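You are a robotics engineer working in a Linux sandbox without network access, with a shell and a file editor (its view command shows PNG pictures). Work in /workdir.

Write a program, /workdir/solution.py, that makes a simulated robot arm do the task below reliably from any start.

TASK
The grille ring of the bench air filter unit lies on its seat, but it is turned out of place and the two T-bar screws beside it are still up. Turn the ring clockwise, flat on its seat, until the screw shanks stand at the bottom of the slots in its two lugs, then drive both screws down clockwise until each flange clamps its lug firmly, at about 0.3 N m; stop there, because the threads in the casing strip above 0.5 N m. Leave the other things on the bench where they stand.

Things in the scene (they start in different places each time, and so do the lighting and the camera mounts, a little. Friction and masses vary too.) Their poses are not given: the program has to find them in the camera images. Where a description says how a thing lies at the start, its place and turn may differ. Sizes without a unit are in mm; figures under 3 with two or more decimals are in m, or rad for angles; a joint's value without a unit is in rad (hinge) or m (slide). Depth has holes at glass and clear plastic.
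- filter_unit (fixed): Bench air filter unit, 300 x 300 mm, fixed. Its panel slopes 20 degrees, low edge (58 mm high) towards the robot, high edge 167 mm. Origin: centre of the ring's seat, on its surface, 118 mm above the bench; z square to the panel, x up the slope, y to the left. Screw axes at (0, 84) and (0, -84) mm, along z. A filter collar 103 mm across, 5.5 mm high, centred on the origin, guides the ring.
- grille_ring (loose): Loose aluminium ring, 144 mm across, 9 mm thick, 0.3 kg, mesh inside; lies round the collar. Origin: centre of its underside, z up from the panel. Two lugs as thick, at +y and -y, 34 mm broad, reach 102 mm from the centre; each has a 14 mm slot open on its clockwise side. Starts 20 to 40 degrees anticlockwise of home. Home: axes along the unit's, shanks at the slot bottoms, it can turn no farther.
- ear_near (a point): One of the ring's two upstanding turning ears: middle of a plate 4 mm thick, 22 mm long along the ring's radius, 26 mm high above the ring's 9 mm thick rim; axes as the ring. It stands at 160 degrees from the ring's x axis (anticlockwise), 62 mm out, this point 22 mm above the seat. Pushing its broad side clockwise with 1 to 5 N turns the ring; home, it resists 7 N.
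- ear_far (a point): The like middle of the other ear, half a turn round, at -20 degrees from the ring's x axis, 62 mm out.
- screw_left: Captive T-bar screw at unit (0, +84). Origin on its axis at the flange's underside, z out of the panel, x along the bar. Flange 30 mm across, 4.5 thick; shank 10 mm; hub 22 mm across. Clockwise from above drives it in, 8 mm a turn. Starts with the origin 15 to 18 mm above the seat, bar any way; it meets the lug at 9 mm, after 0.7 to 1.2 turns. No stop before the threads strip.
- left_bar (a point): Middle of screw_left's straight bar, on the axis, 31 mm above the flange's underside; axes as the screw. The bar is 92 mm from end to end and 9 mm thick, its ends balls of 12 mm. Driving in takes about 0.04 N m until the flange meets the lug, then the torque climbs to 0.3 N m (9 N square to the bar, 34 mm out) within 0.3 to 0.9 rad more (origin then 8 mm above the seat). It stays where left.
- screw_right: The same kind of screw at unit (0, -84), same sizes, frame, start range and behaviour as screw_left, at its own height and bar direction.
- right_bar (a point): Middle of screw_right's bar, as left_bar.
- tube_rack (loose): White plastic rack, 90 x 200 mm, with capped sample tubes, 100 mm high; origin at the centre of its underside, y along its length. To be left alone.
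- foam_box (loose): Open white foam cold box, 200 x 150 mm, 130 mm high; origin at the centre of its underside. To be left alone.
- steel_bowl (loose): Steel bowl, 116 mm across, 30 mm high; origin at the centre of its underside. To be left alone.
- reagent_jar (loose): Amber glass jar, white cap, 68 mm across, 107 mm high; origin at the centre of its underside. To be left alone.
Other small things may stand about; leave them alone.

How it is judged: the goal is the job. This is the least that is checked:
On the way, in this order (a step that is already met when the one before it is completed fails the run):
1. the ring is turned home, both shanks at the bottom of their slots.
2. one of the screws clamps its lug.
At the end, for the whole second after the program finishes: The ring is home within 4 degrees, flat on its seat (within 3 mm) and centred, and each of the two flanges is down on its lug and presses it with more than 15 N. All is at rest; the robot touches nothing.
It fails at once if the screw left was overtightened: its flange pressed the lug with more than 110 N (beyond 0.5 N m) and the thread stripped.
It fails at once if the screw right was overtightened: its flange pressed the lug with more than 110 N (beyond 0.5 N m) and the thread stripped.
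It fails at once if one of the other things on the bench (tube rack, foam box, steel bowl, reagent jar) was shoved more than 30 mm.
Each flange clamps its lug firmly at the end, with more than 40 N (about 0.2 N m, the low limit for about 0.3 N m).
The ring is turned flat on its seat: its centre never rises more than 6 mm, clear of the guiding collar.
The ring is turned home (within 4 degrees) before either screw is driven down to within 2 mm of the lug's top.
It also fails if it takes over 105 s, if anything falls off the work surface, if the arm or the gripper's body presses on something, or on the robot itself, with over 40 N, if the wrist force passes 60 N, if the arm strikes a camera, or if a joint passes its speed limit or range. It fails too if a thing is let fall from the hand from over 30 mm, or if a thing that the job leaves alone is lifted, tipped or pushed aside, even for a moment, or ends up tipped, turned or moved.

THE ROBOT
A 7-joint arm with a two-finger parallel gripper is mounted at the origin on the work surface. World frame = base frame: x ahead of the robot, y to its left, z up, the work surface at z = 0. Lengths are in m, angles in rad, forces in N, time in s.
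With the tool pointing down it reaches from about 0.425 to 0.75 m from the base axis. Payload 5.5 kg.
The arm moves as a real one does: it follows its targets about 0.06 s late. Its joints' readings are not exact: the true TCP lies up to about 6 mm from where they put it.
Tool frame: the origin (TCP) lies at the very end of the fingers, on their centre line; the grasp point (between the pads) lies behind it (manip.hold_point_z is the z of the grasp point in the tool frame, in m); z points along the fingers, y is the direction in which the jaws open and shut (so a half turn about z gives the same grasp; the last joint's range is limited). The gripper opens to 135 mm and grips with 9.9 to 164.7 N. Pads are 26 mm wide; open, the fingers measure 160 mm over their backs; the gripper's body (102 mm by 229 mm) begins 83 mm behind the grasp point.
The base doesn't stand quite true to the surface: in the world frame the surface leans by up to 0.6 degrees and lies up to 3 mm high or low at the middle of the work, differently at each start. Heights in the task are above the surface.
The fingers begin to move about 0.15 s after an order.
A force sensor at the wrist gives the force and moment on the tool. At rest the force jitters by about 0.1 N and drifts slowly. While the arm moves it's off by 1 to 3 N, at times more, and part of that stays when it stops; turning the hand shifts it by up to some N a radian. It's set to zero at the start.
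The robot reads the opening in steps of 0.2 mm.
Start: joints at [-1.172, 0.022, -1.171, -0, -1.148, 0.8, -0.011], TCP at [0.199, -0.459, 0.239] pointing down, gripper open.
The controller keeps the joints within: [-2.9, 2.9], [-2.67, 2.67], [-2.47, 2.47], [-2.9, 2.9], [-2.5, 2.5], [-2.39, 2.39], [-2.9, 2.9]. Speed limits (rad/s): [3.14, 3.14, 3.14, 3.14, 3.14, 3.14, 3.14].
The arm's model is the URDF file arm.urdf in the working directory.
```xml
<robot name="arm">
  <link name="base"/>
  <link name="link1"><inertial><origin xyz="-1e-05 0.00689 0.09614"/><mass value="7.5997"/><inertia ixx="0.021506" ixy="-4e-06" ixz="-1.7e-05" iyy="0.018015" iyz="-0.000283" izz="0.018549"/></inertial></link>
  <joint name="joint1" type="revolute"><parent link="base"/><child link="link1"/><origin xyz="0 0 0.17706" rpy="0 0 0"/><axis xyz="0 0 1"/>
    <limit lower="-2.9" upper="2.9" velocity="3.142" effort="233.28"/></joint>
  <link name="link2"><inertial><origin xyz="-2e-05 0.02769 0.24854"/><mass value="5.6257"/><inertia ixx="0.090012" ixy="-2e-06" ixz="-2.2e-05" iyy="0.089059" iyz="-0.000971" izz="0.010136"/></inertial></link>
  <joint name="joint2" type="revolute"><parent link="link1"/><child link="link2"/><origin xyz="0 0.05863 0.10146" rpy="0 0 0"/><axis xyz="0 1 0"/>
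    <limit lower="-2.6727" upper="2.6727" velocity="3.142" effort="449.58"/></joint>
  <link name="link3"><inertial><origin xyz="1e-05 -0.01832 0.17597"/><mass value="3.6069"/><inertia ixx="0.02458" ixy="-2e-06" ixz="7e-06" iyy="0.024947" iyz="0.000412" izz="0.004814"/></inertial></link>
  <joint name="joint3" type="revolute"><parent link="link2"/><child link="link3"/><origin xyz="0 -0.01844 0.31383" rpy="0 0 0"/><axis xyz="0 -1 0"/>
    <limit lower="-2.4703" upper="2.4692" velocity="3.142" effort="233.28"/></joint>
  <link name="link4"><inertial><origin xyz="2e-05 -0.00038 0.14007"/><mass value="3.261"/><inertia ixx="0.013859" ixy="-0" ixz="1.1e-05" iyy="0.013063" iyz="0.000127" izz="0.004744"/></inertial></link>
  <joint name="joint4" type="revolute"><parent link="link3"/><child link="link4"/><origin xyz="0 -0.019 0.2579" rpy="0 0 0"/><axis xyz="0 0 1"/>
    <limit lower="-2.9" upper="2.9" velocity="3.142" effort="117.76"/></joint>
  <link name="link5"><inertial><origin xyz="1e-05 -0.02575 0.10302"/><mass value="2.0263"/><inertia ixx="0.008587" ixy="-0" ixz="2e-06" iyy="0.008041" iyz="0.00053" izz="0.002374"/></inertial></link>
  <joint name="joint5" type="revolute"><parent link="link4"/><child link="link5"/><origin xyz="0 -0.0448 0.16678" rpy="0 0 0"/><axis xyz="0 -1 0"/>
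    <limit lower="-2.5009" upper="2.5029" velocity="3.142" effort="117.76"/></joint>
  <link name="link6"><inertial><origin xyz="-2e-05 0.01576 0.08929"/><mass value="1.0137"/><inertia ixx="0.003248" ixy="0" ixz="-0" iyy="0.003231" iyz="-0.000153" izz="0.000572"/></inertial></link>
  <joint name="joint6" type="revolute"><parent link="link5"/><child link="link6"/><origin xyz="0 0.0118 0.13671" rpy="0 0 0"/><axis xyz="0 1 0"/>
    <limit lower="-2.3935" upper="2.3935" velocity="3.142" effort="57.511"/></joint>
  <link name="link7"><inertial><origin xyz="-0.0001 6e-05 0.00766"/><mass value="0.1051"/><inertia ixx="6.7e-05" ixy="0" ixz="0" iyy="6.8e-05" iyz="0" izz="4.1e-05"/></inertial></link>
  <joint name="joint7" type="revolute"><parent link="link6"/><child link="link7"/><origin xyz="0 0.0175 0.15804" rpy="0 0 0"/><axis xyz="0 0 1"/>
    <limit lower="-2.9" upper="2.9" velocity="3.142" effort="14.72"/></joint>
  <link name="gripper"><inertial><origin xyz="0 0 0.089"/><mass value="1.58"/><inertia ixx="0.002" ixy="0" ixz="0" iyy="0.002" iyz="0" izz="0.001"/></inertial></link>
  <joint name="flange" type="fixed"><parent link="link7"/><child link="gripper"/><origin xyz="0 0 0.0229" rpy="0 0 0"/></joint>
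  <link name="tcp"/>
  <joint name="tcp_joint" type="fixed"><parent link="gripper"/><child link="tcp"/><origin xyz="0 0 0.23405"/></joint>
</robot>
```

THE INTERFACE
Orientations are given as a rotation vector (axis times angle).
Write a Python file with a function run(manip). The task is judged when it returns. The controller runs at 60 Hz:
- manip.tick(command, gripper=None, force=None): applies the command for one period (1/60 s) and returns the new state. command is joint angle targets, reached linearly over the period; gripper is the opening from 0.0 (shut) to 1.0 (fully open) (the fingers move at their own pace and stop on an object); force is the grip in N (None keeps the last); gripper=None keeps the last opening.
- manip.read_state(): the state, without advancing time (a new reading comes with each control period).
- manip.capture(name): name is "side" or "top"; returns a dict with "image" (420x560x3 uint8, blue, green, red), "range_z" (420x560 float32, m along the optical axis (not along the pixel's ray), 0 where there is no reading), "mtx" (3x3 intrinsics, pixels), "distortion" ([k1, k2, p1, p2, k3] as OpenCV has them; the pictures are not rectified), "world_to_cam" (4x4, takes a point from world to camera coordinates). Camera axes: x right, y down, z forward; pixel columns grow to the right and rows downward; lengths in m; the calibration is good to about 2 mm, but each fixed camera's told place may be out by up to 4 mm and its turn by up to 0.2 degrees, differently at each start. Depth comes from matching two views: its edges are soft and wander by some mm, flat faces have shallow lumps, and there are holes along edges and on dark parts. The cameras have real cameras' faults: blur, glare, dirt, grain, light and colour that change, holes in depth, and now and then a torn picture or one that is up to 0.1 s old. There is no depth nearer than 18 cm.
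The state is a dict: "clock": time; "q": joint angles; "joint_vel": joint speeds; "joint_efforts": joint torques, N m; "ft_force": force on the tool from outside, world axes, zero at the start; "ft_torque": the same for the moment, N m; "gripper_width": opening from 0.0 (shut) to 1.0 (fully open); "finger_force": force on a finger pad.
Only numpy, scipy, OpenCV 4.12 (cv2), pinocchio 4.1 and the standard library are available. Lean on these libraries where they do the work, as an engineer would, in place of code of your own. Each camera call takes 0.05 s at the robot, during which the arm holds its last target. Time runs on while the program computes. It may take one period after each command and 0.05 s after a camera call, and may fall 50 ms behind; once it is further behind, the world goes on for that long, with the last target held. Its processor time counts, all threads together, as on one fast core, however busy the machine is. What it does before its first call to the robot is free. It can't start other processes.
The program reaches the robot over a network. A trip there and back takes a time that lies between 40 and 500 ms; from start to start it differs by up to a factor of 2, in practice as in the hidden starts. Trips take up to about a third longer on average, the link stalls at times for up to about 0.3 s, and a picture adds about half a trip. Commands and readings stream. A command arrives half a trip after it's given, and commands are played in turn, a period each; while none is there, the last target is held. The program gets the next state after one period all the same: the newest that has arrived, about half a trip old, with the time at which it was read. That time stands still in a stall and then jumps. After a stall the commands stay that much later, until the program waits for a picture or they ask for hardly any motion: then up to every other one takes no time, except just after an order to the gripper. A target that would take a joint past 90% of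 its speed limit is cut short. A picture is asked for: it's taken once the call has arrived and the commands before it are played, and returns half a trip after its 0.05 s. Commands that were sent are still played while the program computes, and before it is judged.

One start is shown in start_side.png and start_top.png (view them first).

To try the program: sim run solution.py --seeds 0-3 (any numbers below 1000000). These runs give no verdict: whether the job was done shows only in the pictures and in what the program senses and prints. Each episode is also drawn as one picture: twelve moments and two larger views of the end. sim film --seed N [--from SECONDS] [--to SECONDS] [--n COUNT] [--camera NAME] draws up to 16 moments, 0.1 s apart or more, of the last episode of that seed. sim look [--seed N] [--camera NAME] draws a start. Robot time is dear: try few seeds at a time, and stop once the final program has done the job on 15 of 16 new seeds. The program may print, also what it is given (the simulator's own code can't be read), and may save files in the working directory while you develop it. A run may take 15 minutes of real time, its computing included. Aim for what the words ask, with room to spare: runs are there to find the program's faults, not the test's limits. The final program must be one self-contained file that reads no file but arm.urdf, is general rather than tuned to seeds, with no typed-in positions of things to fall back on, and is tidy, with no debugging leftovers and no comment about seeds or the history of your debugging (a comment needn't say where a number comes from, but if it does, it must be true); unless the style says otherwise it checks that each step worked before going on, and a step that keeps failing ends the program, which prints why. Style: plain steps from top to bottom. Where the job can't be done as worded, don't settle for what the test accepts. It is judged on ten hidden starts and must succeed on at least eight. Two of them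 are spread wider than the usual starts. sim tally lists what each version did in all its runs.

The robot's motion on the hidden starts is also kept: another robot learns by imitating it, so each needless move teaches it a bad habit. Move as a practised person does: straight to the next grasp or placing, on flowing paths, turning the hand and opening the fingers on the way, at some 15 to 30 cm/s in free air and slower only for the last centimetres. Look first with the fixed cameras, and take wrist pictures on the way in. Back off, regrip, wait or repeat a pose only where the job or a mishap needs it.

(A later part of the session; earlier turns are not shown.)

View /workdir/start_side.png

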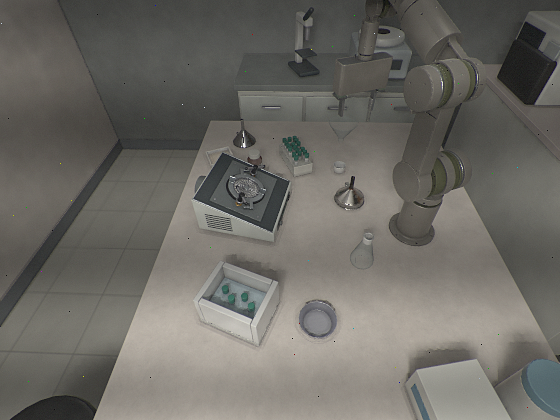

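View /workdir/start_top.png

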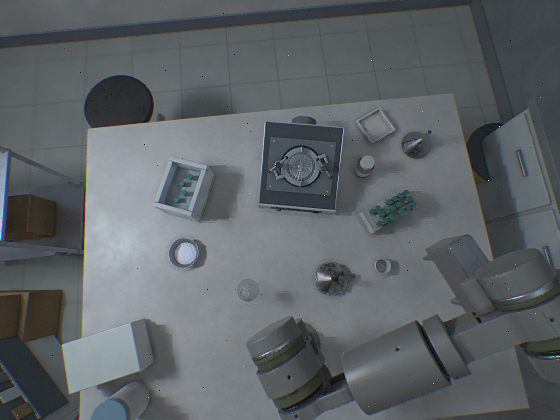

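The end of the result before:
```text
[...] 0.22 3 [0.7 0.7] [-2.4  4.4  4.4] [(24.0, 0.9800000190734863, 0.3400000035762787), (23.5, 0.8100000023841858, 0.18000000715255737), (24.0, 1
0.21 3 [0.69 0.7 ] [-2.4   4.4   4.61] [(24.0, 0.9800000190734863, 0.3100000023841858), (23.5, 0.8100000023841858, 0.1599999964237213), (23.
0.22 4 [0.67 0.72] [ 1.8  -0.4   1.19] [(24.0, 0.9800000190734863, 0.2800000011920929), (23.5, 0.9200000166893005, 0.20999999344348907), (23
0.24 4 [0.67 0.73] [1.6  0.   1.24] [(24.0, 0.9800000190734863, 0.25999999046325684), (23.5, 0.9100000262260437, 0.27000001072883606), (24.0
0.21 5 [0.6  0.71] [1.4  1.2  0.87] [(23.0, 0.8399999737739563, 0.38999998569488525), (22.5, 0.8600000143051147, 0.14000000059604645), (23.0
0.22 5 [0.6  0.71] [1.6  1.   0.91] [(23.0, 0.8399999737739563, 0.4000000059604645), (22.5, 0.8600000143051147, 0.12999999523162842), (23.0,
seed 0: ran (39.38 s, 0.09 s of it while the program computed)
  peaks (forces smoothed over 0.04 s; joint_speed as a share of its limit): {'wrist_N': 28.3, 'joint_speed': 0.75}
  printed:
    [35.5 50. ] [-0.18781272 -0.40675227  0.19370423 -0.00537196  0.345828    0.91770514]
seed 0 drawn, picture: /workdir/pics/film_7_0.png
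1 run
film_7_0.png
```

View /workdir/pics/film_7_0.png

```bash
cd /workdir; cat > /tmp/l.py <<'E'
import pickle,numpy as np,sys
L=pickle.load(open(sys.argv[1],'rb'))
st=dict(a.split(':') for a in sys.argv[2:])
for i,(t,r) in enumerate(L):
    if t in st and i%int(st[t])==0:
        print('%-5s %5.2f c %6.1f %6.1f %5.1f sp %5.2f at %6.1f %6.1f %5.1f F %5.1f %5.1f %5.1f M %5.2f %5.2f %6.3f w %5.1f ff %4.1f e7 %6.3f q7 %6.3f %6.3f'%(t,r[0],*r[1:4]*1e3,r[6],*r[7:10]*1e3,*r[10:19],r[25],r[32]))
E
python3 /tmp/l.py data/log.pkl go:15 ring:10 hold:6 back:10 to:20 close:4 turn:12 open:6 spin:15
```

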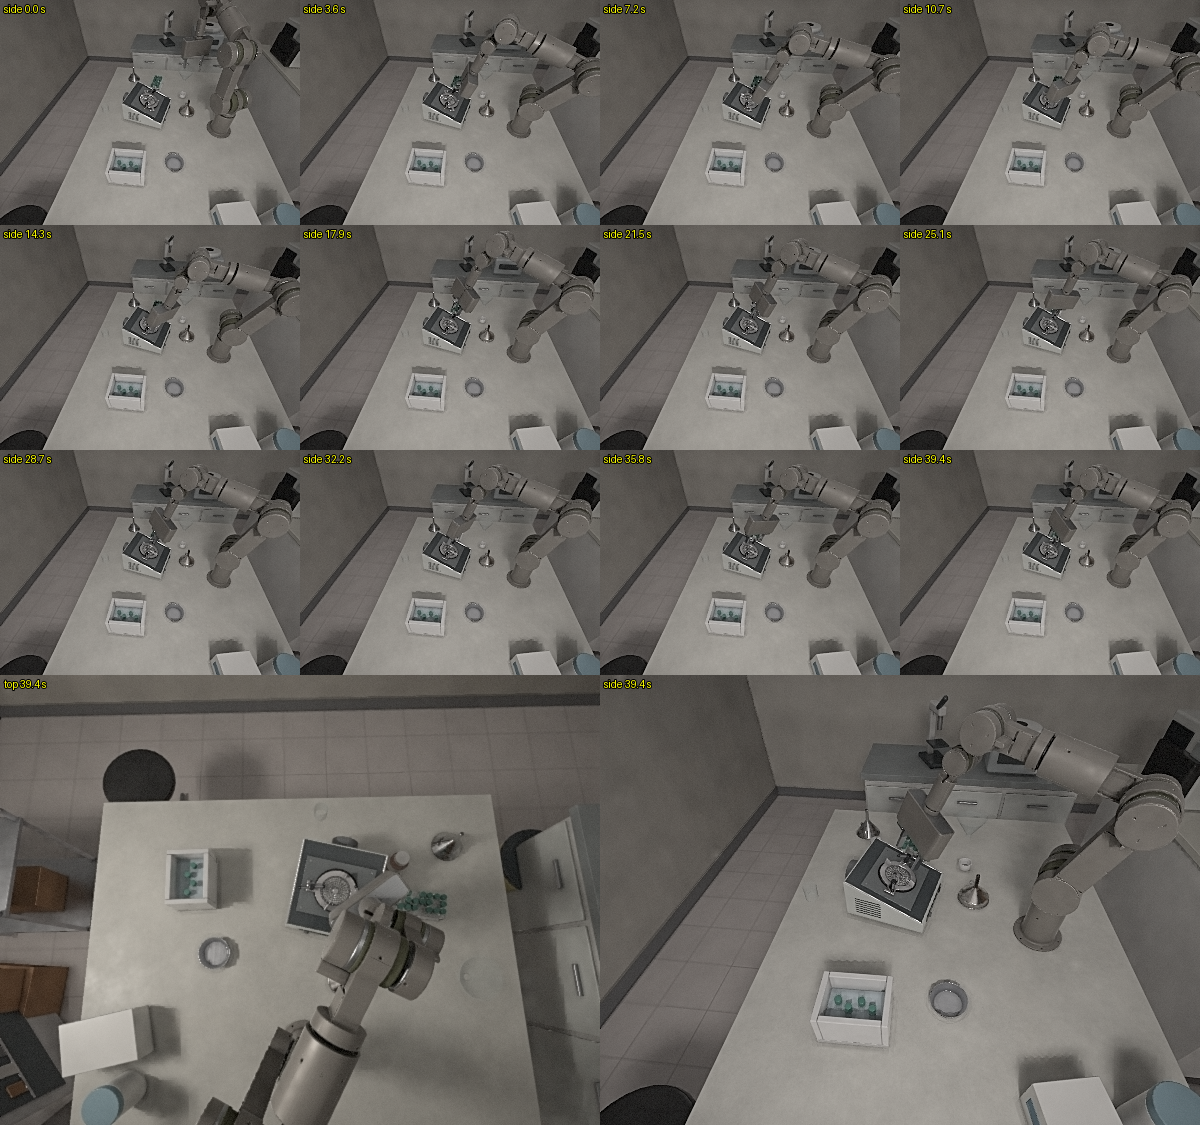

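```text
go     0.56 c -187.8 -406.8 193.7 sp  0.92 at -187.8 -406.7 193.7 F  -0.2  -0.1   0.1 M -0.00  0.01 -0.003 w 135.1 ff  0.0 e7 -0.009 q7 -0.011 -0.011
go     0.81 c -187.0 -404.4 192.9 sp  0.91 at -187.8 -406.7 193.7 F   0.1  -0.1  -0.0 M  0.00 -0.00 -0.005 w 135.1 ff  0.0 e7 -0.038 q7 -0.011 -0.015
go     1.06 c -182.8 -391.6 188.9 sp  0.87 at -188.1 -405.9 194.1 F  -0.3  -0.1   0.2 M -0.05  0.02  0.017 w 101.7 ff  0.0 e7 -0.906 q7 -0.014 -0.037
go     1.32 c -173.8 -364.0 180.2 sp  0.79 at -183.3 -391.1 189.1 F  -1.3  -0.4   0.0 M -0.04  0.04  0.004 w  47.9 ff  0.0 e7 -1.025 q7 -0.039 -0.081
go     1.56 c -159.9 -321.6 166.7 sp  0.66 at -174.0 -363.9 180.2 F  -1.4   0.1   0.9 M -0.03  0.10  0.003 w  32.2 ff  0.0 e7 -1.048 q7 -0.082 -0.145
go     1.82 c -142.2 -267.7 149.6 sp  0.49 at -158.9 -318.1 165.8 F  -0.5   0.0   0.5 M -0.04  0.17  0.006 w  32.0 ff  0.0 e7 -1.044 q7 -0.150 -0.215
go     2.08 c -122.4 -207.6 130.6 sp  0.31 at -140.9 -263.4 148.5 F  -0.8  -0.4  -0.2 M -0.04  0.27 -0.005 w  32.0 ff  0.0 e7 -1.011 q7 -0.220 -0.277
go     2.33 c -102.9 -148.0 111.7 sp  0.13 at -121.2 -203.0 129.5 F  -0.7   1.6   1.2 M -0.02  0.36  0.003 w  32.0 ff  0.0 e7 -0.949 q7 -0.280 -0.316
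go     2.58 c  -85.6  -95.3  95.0 sp -0.03 at -101.2 -142.4 110.6 F  -1.5  -1.1   1.0 M -0.06  0.45 -0.001 w  32.0 ff  0.0 e7 -0.907 q7 -0.318 -0.331
go     2.83 c  -72.3  -54.7  82.1 sp -0.15 at  -86.2  -83.8  93.4 F  -1.5   1.1  -0.1 M -0.02  0.59  0.015 w  32.0 ff  0.0 e7 -0.886 q7 -0.331 -0.330
go     3.06 c  -63.9  -29.2  73.9 sp -0.23 at  -75.1  -48.4  82.1 F  -0.4  -0.2   1.1 M -0.03  0.58  0.005 w  32.0 ff  0.0 e7 -0.166 q7 -0.332 -0.325
go     3.33 c  -60.3  -18.2  67.4 sp -0.27 at  -66.4  -22.7  73.4 F  -0.4  -1.0  -0.9 M -0.01  0.64  0.011 w  32.0 ff  0.0 e7  0.909 q7 -0.328 -0.322
go     3.58 c  -59.7  -16.6  58.6 sp -0.27 at  -60.5  -16.6  67.7 F  -1.2  -0.9  -0.2 M -0.04  0.66  0.002 w  32.0 ff  0.0 e7  0.911 q7 -0.323 -0.321
go     3.83 c  -59.7  -16.6  46.3 sp -0.27 at  -58.6  -16.2  59.8 F  -0.4  -0.9   0.0 M -0.07  0.66  0.002 w  32.0 ff  0.0 e7  0.914 q7 -0.321 -0.320
go     4.08 c  -59.7  -16.6  33.4 sp -0.27 at  -59.5  -16.5  45.7 F  -0.6  -1.1   0.4 M -0.07  0.66 -0.005 w  32.0 ff  0.0 e7  0.923 q7 -0.321 -0.320
go     4.33 c  -59.7  -16.6  23.8 sp -0.27 at  -59.7  -16.5  32.6 F  -1.8  -0.9  -0.0 M -0.07  0.67 -0.003 w  32.0 ff  0.0 e7  0.929 q7 -0.320 -0.320
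go     4.57 c  -59.7  -16.6  19.5 sp -0.27 at  -59.8  -16.6  23.4 F  -1.0  -0.6  -0.6 M -0.07  0.66 -0.002 w  32.0 ff  0.0 e7  0.912 q7 -0.320 -0.320
go     4.83 c  -59.7  -16.6  19.0 sp -0.27 at  -59.7  -16.6  19.3 F  -1.4  -0.8  -0.3 M -0.07  0.66 -0.003 w  32.0 ff  0.0 e7  0.922 q7 -0.320 -0.320
go     5.08 c  -59.7  -16.6  19.0 sp -0.27 at  -59.7  -16.6  19.0 F  -1.3  -0.9  -0.2 M -0.07  0.66  0.003 w  32.0 ff  0.0 e7  0.917 q7 -0.320 -0.320
ring   5.41 c  -60.3  -14.4  19.0 sp -0.23 at  -59.7  -16.6  19.0 F  -1.4  -0.7  -0.0 M -0.07  0.66 -0.005 w  32.0 ff  0.0 e7  0.925 q7 -0.320 -0.276
ring   5.57 c  -60.8  -11.9  19.0 sp -0.19 at  -60.1  -15.1  18.7 F  -1.2  -1.4   0.5 M -0.06  0.64 -0.001 w  32.0 ff  0.0 e7  1.022 q7 -0.292 -0.228
ring   5.74 c  -61.3   -9.5  19.0 sp -0.15 at  -61.2  -12.7  17.8 F  -0.3  -1.1   0.4 M -0.07  0.65 -0.002 w  32.0 ff  0.0 e7  1.046 q7 -0.242 -0.179
ring   5.91 c  -61.6   -7.0  19.0 sp -0.11 at  -61.4  -10.2  17.3 F  -0.7  -1.1   0.0 M -0.07  0.66  0.009 w  32.0 ff  0.0 e7  1.041 q7 -0.193 -0.131
ring   6.08 c  -61.8   -4.5  19.0 sp -0.07 at  -61.2   -7.6  17.9 F  -1.4  -0.0  -0.2 M -0.05  0.66 -0.007 w  32.0 ff  0.0 e7  1.041 q7 -0.142 -0.082
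ring   6.23 c  -62.0   -2.0  19.0 sp -0.03 at  -60.9   -5.4  18.6 F  -0.9  -1.3   0.2 M -0.07  0.58 -0.003 w  32.0 ff  0.0 e7  1.042 q7 -0.098 -0.033
ring   6.41 c  -62.0    0.5  19.0 sp  0.01 at  -61.1   -2.9  18.9 F   0.4  -1.8  -1.3 M -0.33  0.25  0.037 w  32.0 ff  0.8 e7  1.081 q7 -0.047  0.015
ring   6.58 c  -61.9    3.0  19.0 sp  0.05 at  -60.7   -0.6  19.1 F   1.3  -3.3  -2.0 M -0.58 -0.10  0.073 w  32.0 ff  1.4 e7  1.107 q7  0.002  0.064
ring   6.74 c  -61.8    5.5  19.0 sp  0.09 at  -60.8    2.1  19.1 F   1.9  -2.9  -1.9 M -0.58 -0.07  0.067 w  32.0 ff  1.3 e7  1.126 q7  0.050  0.113
ring   6.91 c  -61.5    8.0  19.0 sp  0.13 at  -60.9    4.7  19.2 F   1.4  -2.4  -0.9 M -0.58 -0.07  0.070 w  32.0 ff  1.3 e7  1.118 q7  0.099  0.162
ring   7.08 c  -61.1   10.4  19.0 sp  0.17 at  -60.9    7.1  19.3 F   2.6  -3.2  -0.8 M -0.73 -0.26  0.098 w  32.0 ff  1.5 e7  1.136 q7  0.148  0.210
ring   7.24 c  -60.6   12.9  19.0 sp  0.21 at  -61.0    9.5  19.3 F   2.8  -3.2  -1.4 M -0.84 -0.34  0.098 w  32.0 ff  1.7 e7  1.155 q7  0.196  0.259
ring   7.41 c  -60.1   15.3  19.0 sp  0.25 at  -61.1   11.9  19.4 F   2.3  -3.5  -0.2 M -0.89 -0.30  0.097 w  32.0 ff  1.7 e7  1.148 q7  0.245  0.307
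ring   7.58 c  -59.4   17.7  19.0 sp  0.29 at  -61.5   14.2  19.1 F   2.9  -4.4   1.9 M -1.20 -0.21  0.105 w  32.0 ff  2.1 e7  1.164 q7  0.293  0.355
ring   7.74 c  -58.6   20.1  19.0 sp  0.33 at  -61.7   16.7  18.4 F   0.7  -3.5   2.9 M -0.98  0.22  0.080 w  32.0 ff  1.7 e7  1.108 q7  0.342  0.403
ring   7.90 c  -57.8   22.5  19.0 sp  0.37 at  -60.7   19.3  18.5 F   0.1  -2.3   1.4 M -0.74  0.43  0.054 w  32.0 ff  1.3 e7  1.101 q7  0.387  0.451
ring   8.07 c  -57.6   22.9  19.0 sp  0.38 at  -59.5   21.9  18.5 F  -1.6  -1.4   0.1 M -0.48  0.73  0.030 w  32.0 ff  0.9 e7  1.064 q7  0.435  0.461
ring   8.24 c  -57.4   23.4  19.0 sp  0.39 at  -58.8   23.1  18.6 F  -1.9  -1.0  -0.4 M -0.24  0.94  0.003 w  32.0 ff  0.6 e7  0.904 q7  0.458  0.470
ring   8.41 c  -57.2   23.8  19.0 sp  0.39 at  -58.1   23.4  18.8 F  -2.2  -1.4  -0.4 M -0.27  0.97  0.002 w  32.0 ff  0.6 e7  0.940 q7  0.468  0.480
ring   8.58 c  -57.0   24.3  19.0 sp  0.40 at  -57.5   23.8  18.9 F  -2.2  -0.8  -1.0 M -0.23  0.98  0.003 w  32.0 ff  0.6 e7  0.935 q7  0.478  0.489
ring   8.74 c  -56.8   24.8  19.0 sp  0.41 at  -57.2   24.2  19.0 F  -1.7  -1.0  -0.6 M -0.23  0.94  0.008 w  32.0 ff  0.5 e7  0.935 q7  0.487  0.499
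ring   8.91 c  -56.6   25.2  19.0 sp  0.42 at  -56.9   24.7  19.0 F  -1.9  -1.2  -0.6 M -0.22  0.93  0.007 w  32.0 ff  0.5 e7  0.934 q7  0.496  0.508
ring   9.07 c  -56.4   25.7  19.0 sp  0.43 at  -56.7   25.1  19.0 F  -2.2  -1.4  -0.6 M -0.21  0.94  0.007 w  32.0 ff  0.5 e7  0.929 q7  0.505  0.518
ring   9.24 c  -56.2   26.1  19.0 sp  0.44 at  -56.5   25.6  19.0 F  -2.1  -0.9  -0.7 M -0.21  0.94  0.002 w  32.0 ff  0.5 e7  0.942 q7  0.515  0.527
ring   9.42 c  -56.0   26.6  19.0 sp  0.44 at  -56.3   26.0  19.0 F  -1.9  -0.9  -0.6 M -0.20  0.95  0.006 w  32.0 ff  0.5 e7  0.937 q7  0.525  0.537
ring   9.57 c  -55.8   27.0  19.0 sp  0.45 at  -56.1   26.4  19.0 F  -1.7  -1.0  -0.6 M -0.20  0.94  0.009 w  32.0 ff  0.5 e7  0.935 q7  0.534  0.546
ring   9.72 c  -55.6   27.5  19.0 sp  0.46 at  -55.9   26.8  19.0 F  -2.2  -1.1  -0.9 M -0.21  0.94  0.007 w  32.0 ff  0.5 e7  0.924 q7  0.541  0.556
ring   9.89 c  -55.4   27.9  19.0 sp  0.47 at  -55.7   27.2  19.0 F  -2.2  -1.2  -0.5 M -0.22  0.95  0.009 w  32.0 ff  0.5 e7  0.924 q7  0.550  0.565
ring  10.07 c  -55.1   28.4  19.0 sp  0.48 at  -55.5   27.7  19.0 F  -2.1  -0.7  -0.3 M -0.19  0.95  0.003 w  32.0 ff  0.5 e7  0.943 q7  0.561  0.575
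ring  10.22 c  -54.9   28.8  19.0 sp  0.48 at  -55.3   28.1  19.0 F  -2.3  -0.6  -0.2 M -0.20  0.95 -0.000 w  32.0 ff  0.5 e7  0.931 q7  0.569  0.584
ring  10.40 c  -54.7   29.3  19.0 sp  0.49 at  -55.0   28.6  19.0 F  -2.1  -0.7  -0.4 M -0.20  0.94  0.003 w  32.0 ff  0.5 e7  0.937 q7  0.579  0.594
ring  10.57 c  -54.4   29.7  19.0 sp  0.50 at  -54.8   29.1  19.0 F  -2.0  -0.9  -0.3 M -0.19  0.96  0.001 w  32.0 ff  0.5 e7  0.945 q7  0.589  0.603
ring  10.72 c  -54.2   30.1  19.0 sp  0.51 at  -54.6   29.4  19.0 F  -1.7  -1.0  -0.5 M -0.19  0.95 -0.001 w  32.0 ff  0.5 e7  0.939 q7  0.598  0.612
ring  10.91 c  -53.9   30.6  19.0 sp  0.52 at  -54.3   29.9  19.0 F  -1.4  -0.8  -0.6 M -0.20  0.95 -0.002 w  32.0 ff  0.5 e7  0.939 q7  0.608  0.622
ring  11.07 c  -53.7   31.0  19.0 sp  0.52 at  -54.2   30.2  19.0 F  -2.1  -1.8  -0.7 M -0.50  1.03  0.018 w  32.0 ff  1.2 e7  0.963 q7  0.617  0.631
ring  11.24 c  -53.4   31.4  19.0 sp  0.53 at  -54.1   30.2  18.9 F  -2.9  -4.3  -0.4 M -1.11  1.17  0.050 w  32.0 ff  2.4 e7  1.008 q7  0.627  0.641
ring  11.41 c  -53.2   31.9  19.0 sp  0.54 at  -54.0   30.2  18.9 F  -3.1  -7.1  -0.3 M -1.68  1.28  0.095 w  32.0 ff  3.5 e7  1.055 q7  0.636  0.650
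ring  11.58 c  -52.9   32.3  19.0 sp  0.55 at  -53.9   30.2  18.9 F  -3.6  -8.6   0.3 M -2.15  1.34  0.117 w  32.0 ff  4.5 e7  1.076 q7  0.646  0.659
ring  11.72 c  -52.7   32.7  19.0 sp  0.56 at  -53.9   30.2  18.9 F  -3.4 -10.3   1.1 M -2.56  1.40  0.140 w  32.0 ff  5.3 e7  1.110 q7  0.654  0.669
ring  11.90 c  -52.4   33.2  19.0 sp  0.56 at  -53.8   30.1  18.9 F  -3.6 -12.2   0.9 M -3.04  1.48  0.168 w  32.2 ff  6.2 e7  1.138 q7  0.663  0.678
ring  12.07 c  -52.1   33.6  19.0 sp  0.57 at  -53.7   30.0  18.9 F  -4.1 -13.8   1.3 M -3.53  1.57  0.202 w  32.2 ff  7.2 e7  1.170 q7  0.673  0.687
hold  12.17 c  -52.0   33.7  19.0 sp  0.58 at  -53.6   30.0  18.8 F  -4.4 -15.1   1.5 M -3.77  1.62  0.214 w  32.2 ff  7.7 e7  1.193 q7  0.678  0.691
hold  12.28 c  -52.0   33.7  19.0 sp  0.58 at  -53.6   30.0  18.8 F  -4.7 -16.2   1.8 M -4.12  1.68  0.236 w  32.2 ff  8.3 e7  1.224 q7  0.684  0.691
hold  12.38 c  -52.0   33.7  19.0 sp  0.58 at  -53.6   29.9  18.8 F  -5.1 -16.9   1.9 M -4.32  1.72  0.255 w  32.2 ff  8.8 e7  1.124 q7  0.689  0.691
hold  12.46 c  -52.0   33.7  19.0 sp  0.58 at  -53.5   29.9  18.8 F  -5.1 -16.8   2.2 M -4.25  1.73  0.249 w  32.2 ff  8.7 e7  1.222 q7  0.690  0.691
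hold  12.56 c  -52.0   33.7  19.0 sp  0.58 at  -53.5   29.9  18.8 F  -4.9 -16.9   2.3 M -4.26  1.72  0.243 w  32.2 ff  8.7 e7  1.249 q7  0.690  0.691
hold  12.68 c  -52.0   33.7  19.0 sp  0.58 at  -53.5   29.9  18.8 F  -4.9 -16.9   2.2 M -4.27  1.72  0.248 w  32.2 ff  8.7 e7  1.259 q7  0.690  0.691
hold  12.78 c  -52.0   33.7  19.0 sp  0.58 at  -53.5   29.9  18.8 F  -5.0 -16.9   2.3 M -4.26  1.73  0.247 w  32.2 ff  8.7 e7  1.254 q7  0.690  0.691
hold  12.84 c  -52.0   33.7  19.0 sp  0.58 at  -53.5   29.9  18.8 F  -4.8 -16.9   2.4 M -4.26  1.72  0.248 w  32.2 ff  8.7 e7  1.255 q7  0.690  0.691
hold  12.97 c  -52.0   33.7  19.0 sp  0.58 at  -53.5   29.9  18.8 F  -4.8 -17.0   2.4 M -4.26  1.73  0.241 w  32.2 ff  8.7 e7  1.247 q7  0.690  0.691
hold  13.07 c  -52.0   33.7  19.0 sp  0.58 at  -53.5   29.9  18.8 F  -4.7 -16.8   2.3 M -4.27  1.72  0.242 w  32.2 ff  8.7 e7  1.247 q7  0.690  0.691
back  13.24 c  -52.1   33.6  19.0 sp  0.57 at  -53.5   29.9  18.8 F  -4.8 -16.9   2.3 M -4.27  1.72  0.246 w  32.2 ff  8.7 e7  1.271 q7  0.690  0.688
back  13.41 c  -52.9   32.2  19.0 sp  0.55 at  -53.5   29.9  18.8 F  -4.9 -17.1   2.2 M -4.27  1.73  0.248 w  32.2 ff  8.7 e7  0.509 q7  0.690  0.658
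back  13.55 c  -54.2   29.9  19.0 sp  0.50 at  -53.6   30.0  18.8 F  -6.8 -11.5   2.4 M -3.00  2.16  0.143 w  32.2 ff  6.6 e7 -0.927 q7  0.676  0.608
back  13.72 c  -55.1   28.5  19.0 sp  0.48 at  -53.3   29.4  18.8 F  -1.0   0.2   0.2 M  0.02  0.58 -0.003 w  32.0 ff  0.0 e7 -1.056 q7  0.628  0.577
back  13.91 c  -55.1   28.4  19.0 sp  0.48 at  -52.8   28.6  20.0 F  -0.8  -0.2   0.5 M -0.01  0.63  0.010 w  32.0 ff  0.0 e7 -0.816 q7  0.583  0.575
back  14.07 c  -55.1   28.4  19.0 sp  0.48 at  -54.1   28.4  19.6 F  -1.0   0.1   0.2 M -0.03  0.70 -0.002 w  32.0 ff  0.0 e7 -0.913 q7  0.576  0.575
back  14.25 c  -55.1   28.4  19.0 sp  0.48 at  -54.6   28.2  19.2 F  -0.7  -0.1   0.2 M -0.02  0.64 -0.000 w  32.0 ff  0.0 e7 -0.923 q7  0.575  0.575
to    14.57 c  -55.1   28.4  40.1 sp  0.48 at  -55.7   28.2  20.2 F  -0.3  -0.3  -0.2 M -0.02  0.61  0.001 w  32.0 ff  0.0 e7 -0.916 q7  0.575  0.575
to    14.91 c  -54.9   27.9  77.8 sp  0.47 at  -55.1   27.0  56.8 F  -1.8  -1.4  -0.3 M -0.03  0.63  0.011 w  32.0 ff  0.0 e7 -0.397 q7  0.575  0.570
to    15.24 c  -50.7   19.3  80.0 sp  0.37 at  -53.8   26.7  80.6 F  -0.4   0.8  -0.6 M -0.03  0.64 -0.001 w  32.0 ff  0.0 e7 -1.259 q7  0.543  0.436
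to    15.57 c  -39.6   -3.3  80.0 sp  0.10 at  -49.2   14.4  83.2 F  -1.2  -1.1   0.5 M -0.01  0.70  0.001 w  32.0 ff  0.0 e7 -1.522 q7  0.336  0.091
to    15.91 c  -24.4  -34.2  80.0 sp -0.28 at  -36.0  -11.7  83.3 F  -0.6   1.0  -1.6 M -0.05  0.67  0.008 w  32.0 ff  0.0 e7 -1.584 q7 -0.066 -0.374
to    16.24 c  -10.4  -62.9  80.0 sp -0.62 at  -20.4  -42.8  83.4 F  -0.3  -1.6  -1.2 M -0.09  0.65  0.004 w  32.0 ff  0.0 e7 -1.363 q7 -0.535 -0.798
to    16.57 c   -2.0  -80.0  80.0 sp -0.82 at   -8.1  -66.7  83.4 F  -1.0  -2.0  -0.2 M -0.15  0.59  0.021 w  32.0 ff  0.0 e7  0.032 q7 -0.891 -1.046
to    16.91 c   -0.0  -84.0  80.0 sp -0.87 at   -2.2  -79.0  83.4 F  -0.6  -1.8  -0.4 M -0.13  0.63 -0.001 w  32.0 ff  0.0 e7 -0.841 q7 -1.070 -1.104
to    17.23 c    0.0  -84.0  80.0 sp -0.87 at   -0.3  -83.2  80.9 F  -1.1  -1.9   0.1 M -0.11  0.66 -0.004 w  32.0 ff  0.0 e7 -0.905 q7 -1.104 -1.104
to    17.56 c    0.0  -84.0  77.5 sp -0.87 at   -0.1  -84.0  80.1 F  -1.5  -1.9  -0.3 M -0.10  0.65 -0.004 w  59.5 ff  0.0 e7 -0.910 q7 -1.104 -1.104
to    17.88 c    0.0  -84.0  58.9 sp -0.87 at    1.0  -84.4  78.5 F  -0.5  -1.2   1.0 M -0.11  0.56 -0.001 w  59.9 ff  0.0 e7 -0.731 q7 -1.104 -1.103
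to    18.24 c    0.0  -84.0  37.9 sp -0.87 at   -0.0  -84.6  53.4 F  -2.3  -3.0  -0.6 M -0.11  0.67 -0.008 w  59.9 ff  0.0 e7  0.216 q7 -1.104 -1.102
to    18.57 c    0.0  -84.0  33.0 sp -0.87 at    0.2  -82.7  35.1 F  -1.5  -1.5   0.0 M -0.11  0.65  0.001 w  59.9 ff  0.0 e7  0.921 q7 -1.103 -1.102
to    18.89 c    0.0  -84.0  33.0 sp -0.87 at    0.3  -82.8  33.0 F  -1.0  -1.3  -0.0 M -0.10  0.65  0.005 w  59.9 ff  0.0 e7  0.897 q7 -1.102 -1.102
close 18.97 c    0.0  -84.0  33.0 sp -0.87 at    0.1  -83.5  33.0 F  -1.5  -1.6  -0.1 M -0.12  0.64 -0.003 w  59.9 ff  0.0 e7  0.913 q7 -1.102 -1.102
close 19.02 c    0.0  -84.0  33.0 sp -0.87 at    0.1  -83.7  33.0 F  -1.2  -1.9  -0.2 M -0.12  0.65 -0.005 w  59.9 ff  0.0 e7  0.929 q7 -1.102 -1.102
close 19.11 c    0.0  -84.0  33.0 sp -0.87 at    0.1  -83.8  33.0 F  -1.0  -1.8   0.0 M -0.11  0.65  0.001 w  59.9 ff  0.0 e7  0.948 q7 -1.102 -1.102
close 19.17 c    0.0  -84.0  33.0 sp -0.87 at    0.1  -83.8  33.0 F  -1.0  -1.5  -0.1 M -0.11  0.65 -0.008 w  59.9 ff  0.0 e7  0.970 q7 -1.102 -1.102
close 19.24 c    0.0  -84.0  33.0 sp -0.87 at    0.0  -83.8  33.0 F  -1.4  -1.5   0.1 M -0.10  0.64 -0.006 w  59.7 ff  0.0 e7  0.982 q7 -1.102 -1.102
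close 19.31 c    0.0  -84.0  33.0 sp -0.87 at    0.0  -83.9  33.0 F  -1.2  -1.7  -0.1 M -0.11  0.65 -0.008 w  51.8 ff  0.0 e7  0.992 q7 -1.102 -1.102
close 19.38 c    0.0  -84.0  33.0 sp -0.87 at    0.0  -83.9  33.0 F  -1.4  -1.7  -0.1 M -0.11  0.64 -0.004 w  39.8 ff  0.0 e7  1.019 q7 -1.102 -1.102
close 19.44 c    0.0  -84.0  33.0 sp -0.87 at   -0.0  -83.9  33.0 F  -0.9  -1.3   0.1 M  0.30  1.05 -0.022 w  26.7 ff  2.3 e7  1.035 q7 -1.102 -1.102
close 19.50 c    0.0  -84.0  33.0 sp -0.87 at   -0.9  -83.2  32.7 F -16.9  12.5  19.2 M  3.36  4.68 -0.063 w  23.7 ff 10.1 e7  1.040 q7 -1.102 -1.102
close 19.57 c    0.0  -84.0  33.0 sp -0.87 at   -0.9  -83.1  32.7 F -17.9  10.8  20.1 M  3.00  4.98 -0.061 w  23.5 ff 10.1 e7  1.049 q7 -1.102 -1.102
< truncated line 102 >
close 19.71 c    0.0  -84.0  33.0 sp -0.87 at   -0.9  -83.1  32.7 F -17.7  10.3  20.1 M  2.86  4.93 -0.046 w  23.5 ff  9.9 e7  1.037 q7 -1.102 -1.102
close 19.74 c    0.0  -84.0  33.0 sp -0.87 at   -0.9  -83.1  32.7 F -17.5   9.9  19.8 M  2.81  4.89 -0.054 w  23.5 ff  9.9 e7  1.042 q7 -1.102 -1.102
close 19.82 c    0.0  -84.0  33.0 sp -0.87 at   -0.9  -83.1  32.7 F -17.5  10.0  20.0 M  2.83  4.91 -0.041 w  23.5 ff  9.9 e7  1.042 q7 -1.102 -1.102
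close 19.90 c    0.0  -84.0  33.0 sp -0.87 at   -0.9  -83.1  32.7 F -17.7  10.1  19.8 M  2.83  4.91 -0.042 w  23.5 ff  9.9 e7  1.043 q7 -1.102 -1.102
close 19.98 c    0.0  -84.0  33.0 sp -0.87 at   -0.9  -83.1  32.7 F -17.4   9.9  19.7 M  2.82  4.90 -0.054 w  23.5 ff  9.9 e7  1.046 q7 -1.102 -1.102
close 20.04 c    0.0  -84.0  33.0 sp -0.87 at   -0.9  -83.1  32.7 F -17.4  10.1  19.9 M  2.83  4.90 -0.038 w  23.5 ff  9.9 e7  1.040 q7 -1.102 -1.102
close 20.07 c    0.0  -84.0  33.0 sp -0.87 at   -0.9  -83.1  32.7 F -17.4  10.1  19.8 M  2.82  4.91 -0.045 w  23.5 ff  9.9 e7  1.032 q7 -1.102 -1.102
close 20.17 c    0.0  -84.0  33.0 sp -0.87 at   -0.9  -83.1  32.7 F -17.5  10.1  19.8 M  2.83  4.91 -0.050 w  23.5 ff  9.9 e7  1.050 q7 -1.102 -1.102
close 20.24 c    0.0  -84.0  33.0 sp -0.87 at   -0.9  -83.1  32.6 F -17.4  10.2  19.9 M  2.83  4.90 -0.053 w  23.5 ff  9.9 e7  1.049 q7 -1.102 -1.102
close 20.29 c    0.0  -84.0  33.0 sp -0.87 at   -0.9  -83.1  32.7 F -17.4  10.1  19.7 M  2.83  4.90 -0.049 w  23.5 ff  9.9 e7  1.031 q7 -1.102 -1.102
close 20.37 c    0.0  -84.0  33.0 sp -0.87 at   -0.9  -83.1  32.7 F -17.4  10.0  20.0 M  2.83  4.90 -0.046 w  23.5 ff  9.9 e7  1.035 q7 -1.102 -1.102
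close 20.44 c    0.0  -84.0  33.0 sp -0.87 at   -0.9  -83.1  32.7 F -17.3  10.3  19.7 M  2.84  4.90 -0.046 w  23.5 ff  9.9 e7  1.039 q7 -1.102 -1.102
turn  20.57 c    0.0  -84.0  33.0 sp -0.87 at   -0.9  -83.1  32.7 F -17.3  10.1  19.7 M  2.83  4.91 -0.046 w  23.5 ff  9.9 e7  1.035 q7 -1.102 -1.101
turn  20.77 c    0.0  -84.0  33.0 sp -0.87 at   -0.9  -83.1  32.7 F -17.6   9.9  19.8 M  2.82  4.90 -0.050 w  23.5 ff  9.9 e7  0.969 q7 -1.102 -1.099
turn  20.97 c    0.0  -84.0  33.0 sp -0.86 at   -0.9  -83.1  32.6 F -17.8   9.6  19.6 M  2.73  4.99 -0.039 w  23.5 ff  9.9 e7  0.883 q7 -1.099 -1.093
turn  21.18 c    0.0  -84.0  33.0 sp -0.85 at   -0.9  -83.1  32.6 F -18.6   8.7  20.1 M  2.53  5.17 -0.027 w  23.5 ff  9.9 e7  0.920 q7 -1.093 -1.081
turn  21.36 c    0.0  -84.0  32.9 sp -0.83 at   -0.9  -83.1  32.6 F -18.5   9.1  19.7 M  2.56  5.15 -0.029 w  23.3 ff  9.9 e7  0.940 q7 -1.082 -1.060
turn  21.57 c    0.0  -84.0  32.9 sp -0.80 at   -0.9  -83.1  32.6 F -18.4   9.9  17.6 M  2.64  5.09 -0.023 w  23.3 ff  9.9 e7  0.872 q7 -1.061 -1.030
turn  21.77 c    0.0  -84.0  32.9 sp -0.76 at   -0.9  -83.1  32.6 F -18.0  10.3  16.1 M  2.76  4.99 -0.028 w  22.9 ff  9.9 e7  1.004 q7 -1.031 -0.990
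turn  21.97 c    0.0  -84.0  32.8 sp -0.71 at   -0.9  -83.1  32.6 F -17.9  10.6  14.3 M  2.90  4.86 -0.032 w  22.7 ff  9.9 e7  1.010 q7 -0.994 -0.939
turn  22.15 c    0.0  -84.0  32.7 sp -0.65 at   -1.1  -83.1  32.5 F -17.8  11.7  16.9 M  3.16  4.80 -0.030 w  22.0 ff 10.0 e7  1.040 q7 -0.948 -0.877
turn  22.34 c    0.0  -84.0  32.6 sp -0.57 at   -1.1  -83.1  32.5 F -16.1  11.6  14.7 M  3.13  4.53 -0.023 w  21.8 ff  9.9 e7  0.798 q7 -0.905 -0.804
turn  22.57 c    0.0  -84.0  32.5 sp -0.49 at   -1.0  -83.1  32.5 F -15.4   9.6  12.5 M  2.68  4.16 -0.022 w  21.8 ff  9.9 e7  1.090 q7 -0.871 -0.719
turn  22.77 c    0.0  -84.0  32.4 sp -0.39 at   -0.9  -83.2  32.5 F -12.1   4.6   5.0 M  1.51  3.38  0.000 w  21.6 ff  9.9 e7  1.125 q7 -0.797 -0.624
turn  22.98 c    0.0  -84.0  32.3 sp -0.29 at   -0.9  -83.3  32.4 F  -8.2  -1.1   2.0 M -0.00  2.14  0.021 w  21.6 ff  9.9 e7  1.179 q7 -0.711 -0.518
turn  23.15 c    0.0  -84.0  32.1 sp -0.17 at   -0.9  -83.6  32.4 F  -3.4  -0.9  -4.8 M -0.13  1.17  0.043 w  21.6 ff  9.9 e7  1.205 q7 -0.628 -0.403
turn  23.37 c    0.0  -84.0  32.0 sp -0.05 at   -0.8  -83.9  32.2 F  -1.6  -2.2  -0.2 M -0.53  0.86  0.048 w  21.6 ff  9.9 e7  1.221 q7 -0.513 -0.280
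turn  23.57 c    0.0  -84.0  31.8 sp  0.08 at   -0.6  -84.3  32.0 F  -1.6  -4.5  -3.3 M -1.02  0.95  0.054 w  21.6 ff  9.9 e7  1.255 q7 -0.393 -0.150
turn  23.77 c    0.0  -84.0  31.6 sp  0.22 at   -0.6  -84.7  31.9 F  -1.7  -6.4  -4.4 M -1.67  0.86  0.063 w  21.6 ff  9.9 e7  1.282 q7 -0.270 -0.013
turn  23.96 c    0.0  -84.0  31.4 sp  0.36 at   -0.6  -85.1  31.7 F  -2.3  -8.8  -1.2 M -2.14  1.24  0.056 w  21.6 ff  9.9 e7  1.289 q7 -0.150  0.128
turn  24.06 c    0.0  -84.0  31.2 sp  0.50 at   -0.6  -85.3  31.6 F  -4.2 -10.2  -2.1 M -2.54  1.26  0.060 w  21.6 ff  9.9 e7  1.307 q7 -0.082  0.273
turn  24.36 c    0.0  -84.0  31.1 sp  0.65 at   -0.8  -85.9  31.4 F  -4.2 -14.4  -2.8 M -3.52  1.32  0.066 w  21.6 ff  9.9 e7  0.917 q7  0.128  0.419
turn  24.58 c    0.0  -84.0  30.9 sp  0.80 at   -1.0  -86.4  31.2 F  -3.5 -16.5  -3.3 M -4.14  1.46  0.070 w  21.8 ff  9.9 e7  1.364 q7  0.272  0.567
turn  24.74 c    0.0  -84.0  30.7 sp  0.94 at   -1.2  -86.7  31.1 F  -5.3 -19.4  -4.1 M -4.53  1.63  0.073 w  21.8 ff  9.9 e7  1.345 q7  0.388  0.713
turn  24.98 c    0.0  -84.0  30.5 sp  1.09 at   -1.9  -86.7  30.7 F -11.8 -16.8   0.3 M -4.12  3.46  0.059 w  21.8 ff  9.9 e7  1.326 q7  0.560  0.856
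turn  25.17 c    0.0  -84.0  30.3 sp  1.23 at   -2.3  -86.6  30.3 F -13.7 -14.5   9.4 M -3.59  4.15  0.045 w  22.1 ff  9.9 e7  1.318 q7  0.700  0.996
turn  25.37 c    0.0  -84.0  30.2 sp  1.36 at   -2.5  -86.5  30.2 F -15.7 -12.2   9.4 M -3.04  4.63  0.041 w  22.5 ff  9.9 e7  1.310 q7  0.844  1.131
turn  25.57 c    0.0  -84.0  30.0 sp  1.49 at   -2.7  -86.5  30.0 F -16.4  -9.9   6.7 M -2.42  5.00  0.032 w  22.9 ff  9.9 e7  1.277 q7  0.990  1.259
turn  25.77 c    0.0  -84.0  29.8 sp  1.61 at   -3.1  -86.4  29.7 F -18.4  -6.8  13.2 M -1.85  5.34  0.027 w  22.5 ff  9.9 e7  1.256 q7  1.125  1.380
turn  25.95 c    0.0  -84.0  29.7 sp  1.72 at   -3.4  -86.3  29.5 F -18.1  -5.1  13.0 M -1.36  5.50  0.022 w  22.5 ff  9.9 e7  1.231 q7  1.238  1.491
turn  26.15 c    0.0  -84.0  29.6 sp  1.82 at   -3.6  -86.2  29.3 F -18.4  -3.8  11.8 M -0.77  5.62  0.020 w  22.3 ff  9.9 e7  1.203 q7  1.360  1.593
turn  26.38 c    0.0  -84.0  29.4 sp  1.91 at   -3.8  -86.2  29.2 F -18.3  -2.0  12.2 M -0.14  5.67  0.018 w  22.1 ff  9.9 e7  1.173 q7  1.487  1.685
turn  26.58 c    0.0  -84.0  29.3 sp  2.00 at   -4.0  -86.1  29.0 F -18.8   0.7  11.7 M  0.37  5.65  0.016 w  22.0 ff  9.9 e7  1.149 q7  1.593  1.766
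turn  26.77 c    0.0  -84.0  29.3 sp  2.06 at   -4.2  -86.0  28.9 F -19.3   2.3  10.7 M  0.81  5.58  0.018 w  21.8 ff  9.9 e7  1.126 q7  1.681  1.836
turn  26.92 c    0.0  -84.0  29.2 sp  2.12 at   -4.3  -86.0  28.9 F -18.7   4.3  10.2 M  1.09  5.52  0.017 w  21.6 ff  9.9 e7  1.094 q7  1.740  1.894
turn  27.17 c    0.0  -84.0  29.1 sp  2.17 at   -4.4  -86.0  28.8 F -18.0   4.6   9.7 M  1.41  5.34  0.017 w  21.6 ff  9.9 e7  1.068 q7  1.830  1.942
turn  27.35 c    0.0  -84.0  29.1 sp  2.21 at   -4.5  -85.9  28.5 F -17.1   6.4  17.8 M  1.74  5.20  0.007 w  21.6 ff  9.9 e7  1.053 q7  1.885  1.978
turn  27.56 c    0.0  -84.0  29.0 sp  2.23 at   -4.5  -85.9  28.5 F -16.8   6.6  17.4 M  1.87  5.15  0.020 w  21.6 ff  9.9 e7  1.028 q7  1.936  2.005
turn  27.77 c    0.0  -84.0  29.0 sp  2.25 at   -4.5  -85.9  28.5 F -16.7   7.1  17.1 M  2.00  5.09  0.005 w  21.6 ff  9.9 e7  0.997 q7  1.977  2.023
turn  27.95 c    0.0  -84.0  29.0 sp  2.26 at   -4.5  -85.9  28.4 F -16.3   7.1  16.8 M  2.11  5.05  0.010 w  21.6 ff  9.9 e7  0.988 q7  2.001  2.033
turn  28.18 c    0.0  -84.0  29.0 sp  2.27 at   -4.5  -85.9  28.4 F -16.1   7.8  16.2 M  2.18  4.99  0.025 w  21.6 ff  9.9 e7  0.971 q7  2.022  2.037
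turn  28.38 c    0.0  -84.0  29.0 sp  2.27 at   -4.5  -85.9  28.4 F -15.6   8.0  16.2 M  2.25  4.95  0.020 w  21.6 ff  9.9 e7  0.978 q7  2.032  2.039
turn  28.42 c    0.0  -84.0  29.0 sp  2.27 at   -4.6  -85.9  28.4 F -16.2   8.0  16.5 M  2.24  4.96  0.022 w  21.6 ff  9.9 e7  0.958 q7  2.034  2.039
turn  28.77 c    0.0  -84.0  29.0 sp  2.27 at   -4.6  -85.9  28.4 F -15.9   8.3  15.9 M  2.27  4.94  0.013 w  21.6 ff  9.9 e7  0.974 q7  2.039  2.039
open  28.97 c    0.0  -84.0  29.0 sp  2.27 at   -4.5  -85.9  28.4 F -15.7   8.2  16.0 M  2.27  4.94  0.019 w  21.6 ff  9.9 e7  0.952 q7  2.039  2.039
open  29.07 c    0.0  -84.0  29.0 sp  2.27 at   -4.6  -85.9  28.4 F -15.6   8.1  15.9 M  2.27  4.94  0.016 w  21.6 ff  9.9 e7  0.955 q7  2.039  2.039
open  29.18 c    0.0  -84.0  29.0 sp  2.27 at   -4.5  -85.9  28.4 F -15.7   8.2  16.0 M  2.28  4.92  0.017 w  21.6 ff  9.9 e7  0.965 q7  2.039  2.039
open  29.27 c    0.0  -84.0  29.0 sp  2.27 at   -3.8  -86.2  28.4 F   1.3  -1.2   0.3 M -0.06  0.52 -0.006 w  24.9 ff  0.0 e7  0.975 q7  2.039  2.039
open  29.37 c    0.0  -84.0  29.0 sp  2.27 at   -1.3  -86.7  28.5 F   2.1  -0.9   0.5 M -0.03  0.46 -0.001 w  40.1 ff  0.0 e7  0.961 q7  2.039  2.039
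open  29.48 c    0.0  -84.0  29.0 sp  2.27 at   -1.2  -86.7  28.5 F   1.4  -0.7  -0.0 M -0.03  0.52 -0.001 w  61.5 ff  0.0 e7  0.955 q7  2.039  2.039
open  29.54 c    0.0  -84.0  29.0 sp  2.27 at   -1.2  -86.7  28.5 F   1.2  -0.6   0.2 M -0.03  0.53 -0.003 w  75.0 ff  0.0 e7  0.962 q7  2.039  2.039
open  29.66 c    0.0  -84.0  29.0 sp  2.27 at   -1.0  -85.6  28.5 F   1.4  -0.7  -0.6 M -0.03  0.53 -0.004 w  98.5 ff  0.0 e7  0.959 q7  2.039  2.039
open  29.77 c    0.0  -84.0  29.0 sp  2.27 at   -0.8  -84.7  28.5 F   1.3  -0.5  -0.0 M -0.03  0.53  0.001 w 110.6 ff  0.0 e7  0.967 q7  2.039  2.039
open  29.87 c    0.0  -84.0  29.0 sp  2.27 at   -1.0  -84.4  28.1 F   0.9  -0.6  -0.2 M -0.03  0.57 -0.004 w 111.7 ff  0.0 e7  0.964 q7  2.039  2.039
open  29.98 c    0.0  -84.0  29.0 sp  2.27 at   -1.0  -84.2  27.9 F   1.3  -0.3   0.0 M -0.03  0.54  0.000 w 111.9 ff  0.0 e7  0.969 q7  2.039  2.039
open  30.07 c    0.0  -84.0  29.0 sp  2.27 at   -1.0  -84.1  27.9 F   1.5  -0.7   0.1 M -0.04  0.53 -0.009 w 111.9 ff  0.0 e7  0.963 q7  2.039  2.039
open  30.15 c    0.0  -84.0  29.0 sp  2.27 at   -1.0  -84.0  27.9 F   1.3  -1.0   0.2 M -0.04  0.53  0.008 w 111.9 ff  0.0 e7  0.984 q7  2.039  2.039
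open  30.15 c    0.0  -84.0  29.0 sp  2.27 at   -1.0  -84.0  27.9 F   1.3  -1.0   0.2 M -0.04  0.53  0.008 w 111.9 ff  0.0 e7  0.984 q7  2.039  2.039
open  30.38 c    0.0  -84.0  29.0 sp  2.27 at   -1.0  -83.9  27.9 F   1.5  -0.7   0.1 M -0.04  0.54  0.002 w 111.9 ff  0.0 e7  0.979 q7  2.039  2.039
spin  30.57 c    0.0  -84.0  29.0 sp  2.26 at   -1.0  -83.9  27.9 F   1.4  -0.9   0.1 M -0.03  0.53  0.003 w 111.9 ff  0.0 e7  0.969 q7  2.039  2.034
spin  30.82 c    0.0  -84.0  29.0 sp  2.18 at   -0.0  -84.0  28.6 F   1.5  -0.7   0.2 M -0.03  0.52 -0.009 w 111.9 ff  0.0 e7 -1.109 q7  2.028  1.950
spin  31.05 c    0.0  -84.0  29.0 sp  1.93 at    0.0  -84.0  28.7 F   1.1  -0.5  -0.3 M -0.04  0.54 -0.010 w 111.9 ff  0.0 e7 -1.570 q7  1.945  1.702
spin  31.30 c    0.0  -84.0  29.0 sp  1.51 at    0.0  -84.0  28.7 F   0.8   1.0  -0.5 M -0.03  0.55 -0.016 w 111.9 ff  0.0 e7 -1.845 q7  1.692  1.284
spin  31.57 c    0.0  -84.0  29.0 sp  0.97 at    0.1  -84.0  28.7 F   0.6  -0.2   0.6 M -0.01  0.58 -0.006 w 111.9 ff  0.0 e7 -2.008 q7  1.218  0.742
spin  31.82 c    0.0  -84.0  29.0 sp  0.39 at    0.0  -84.0  28.6 F   1.5   1.3  -0.3 M -0.00  0.61  0.008 w 111.9 ff  0.0 e7 -1.972 q7  0.685  0.157
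spin  32.06 c    0.0  -84.0  29.0 sp -0.15 at    0.1  -84.0  28.7 F  -0.6   0.5   0.4 M -0.01  0.62 -0.003 w 111.9 ff  0.0 e7 -1.280 q7  0.317 -0.379
spin  32.33 c    0.0  -84.0  29.0 sp -0.56 at    0.0  -84.0  28.7 F  -1.4  -1.5  -1.7 M -0.04  0.65  0.010 w 111.9 ff  0.0 e7 -1.611 q7 -0.174 -0.787
spin  32.57 c    0.0  -84.0  29.0 sp -0.79 at    0.0  -84.0  28.6 F  -1.3  -1.0   0.6 M -0.07  0.65  0.014 w 111.9 ff  0.0 e7 -1.285 q7 -0.614 -1.023
spin  32.81 c    0.0  -84.0  29.0 sp -0.87 at    0.0  -84.0  28.7 F  -1.0  -1.6   0.4 M -0.09  0.65  0.006 w 111.9 ff  0.0 e7 -0.965 q7 -0.925 -1.098
spin  33.08 c    0.0  -84.0  29.0 sp -0.87 at    0.0  -84.0  28.7 F  -0.9  -1.3   0.1 M -0.10  0.65  0.010 w 111.9 ff  0.0 e7 -0.800 q7 -1.079 -1.101
spin  33.33 c    0.0  -84.0  29.0 sp -0.87 at    0.0  -84.0  28.7 F  -1.0  -1.5   0.0 M -0.10  0.64  0.007 w 111.9 ff  0.0 e7 -0.906 q7 -1.101 -1.101
spin  33.56 c    0.0  -84.0  29.0 sp -0.87 at    0.0  -84.0  28.7 F  -0.9  -1.6   0.1 M -0.10  0.65 -0.006 w 111.9 ff  0.0 e7 -0.909 q7 -1.101 -1.100
spin  33.79 c    0.0  -84.0  29.0 sp -0.85 at    0.1  -84.0  28.7 F  -1.2  -1.6   0.2 M -0.10  0.65 -0.002 w 111.9 ff  0.0 e7  0.055 q7 -1.101 -1.078
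spin  34.07 c    0.0  -84.0  29.0 sp -0.78 at    0.0  -84.0  28.7 F  -1.3  -1.6  -0.2 M -0.10  0.65 -0.006 w 111.9 ff  0.0 e7  1.119 q7 -1.070 -1.005
spin  34.33 c    0.0  -84.0  29.0 sp -0.64 at    0.0  -84.0  28.7 F  -1.2  -1.4  -0.9 M -0.10  0.65  0.006 w 111.9 ff  0.0 e7  1.260 q7 -0.990 -0.865
spin  34.58 c    0.0  -84.0  29.0 sp -0.43 at    0.0  -84.0  28.7 F  -1.4  -1.7   0.2 M -0.09  0.64 -0.038 w 111.9 ff  0.0 e7 -0.277 q7 -0.856 -0.656
spin  34.80 c    0.0  -84.0  29.0 sp -0.15 at    0.0  -84.0  28.7 F  -1.7  -0.3  -0.2 M -0.09  0.64  0.003 w 111.9 ff  0.0 e7  1.492 q7 -0.755 -0.383
spin  35.07 c    0.0  -84.0  29.0 sp  0.17 at    0.0  -84.0  28.7 F  -1.3  -1.2  -1.1 M -0.06  0.66  0.006 w 111.9 ff  0.0 e7  1.521 q7 -0.490 -0.059
spin  35.33 c    0.0  -84.0  29.0 sp  0.53 at    0.0  -84.0  28.7 F  -0.6  -0.9   0.9 M -0.04  0.65  0.009 w 111.9 ff  0.0 e7  1.564 q7 -0.172  0.297
spin  35.58 c    0.0  -84.0  29.0 sp  0.89 at    0.0  -84.0  28.7 F   1.1  -1.0  -0.6 M -0.03  0.64  0.005 w 111.9 ff  0.0 e7  1.575 q7  0.176  0.664
spin  35.83 c    0.0  -84.0  29.0 sp  1.25 at    0.0  -84.0  28.7 F   0.1   1.1  -0.8 M -0.02  0.62  0.004 w 111.9 ff  0.0 e7  1.524 q7  0.541  1.019
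spin  36.08 c    0.0  -84.0  29.0 sp  1.57 at    0.0  -84.0  28.7 F   0.5   0.8   0.8 M -0.01  0.59 -0.000 w 111.9 ff  0.0 e7  1.454 q7  0.903  1.340
spin  36.33 c    0.0  -84.0  29.0 sp  1.84 at    0.0  -84.0  28.7 F   1.3  -1.0  -0.5 M -0.01  0.57 -0.005 w 111.9 ff  0.0 e7  1.357 q7  1.237  1.610
spin  36.56 c    0.0  -84.0  29.0 sp  2.04 at    0.0  -84.0  28.7 F   1.8  -0.6  -0.3 M -0.02  0.56 -0.008 w 111.9 ff  0.0 e7  1.236 q7  1.508  1.814
spin  36.82 c    0.0  -84.0  29.0 sp  2.18 at    0.0  -84.0  28.7 F   1.5  -1.1  -0.1 M -0.03  0.53 -0.010 w 111.9 ff  0.0 e7  1.115 q7  1.746  1.948
spin  37.08 c    0.0  -84.0  29.0 sp  2.25 at    0.0  -84.0  28.7 F   1.4  -1.3   0.7 M -0.04  0.54 -0.003 w 111.9 ff  0.0 e7  0.981 q7  1.910  2.018
spin  37.33 c    0.0  -84.0  29.0 sp  2.27 at    0.0  -84.0  28.7 F   1.8  -0.9   0.1 M -0.05  0.54 -0.007 w 111.9 ff  0.0 e7  0.888 q7  2.001  2.038
spin  37.57 c    0.0  -84.0  29.0 sp  2.27 at    0.0  -84.0  28.7 F   1.4  -1.0  -0.3 M -0.05  0.53 -0.006 w 111.9 ff  0.0 e7  0.869 q7  2.034  2.039
spin  37.83 c    0.0  -84.0  29.0 sp  2.27 at    0.1  -84.0  28.7 F   1.4  -1.0  -0.2 M -0.04  0.54 -0.007 w 111.9 ff  0.0 e7  0.896 q7  2.039  2.039
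```

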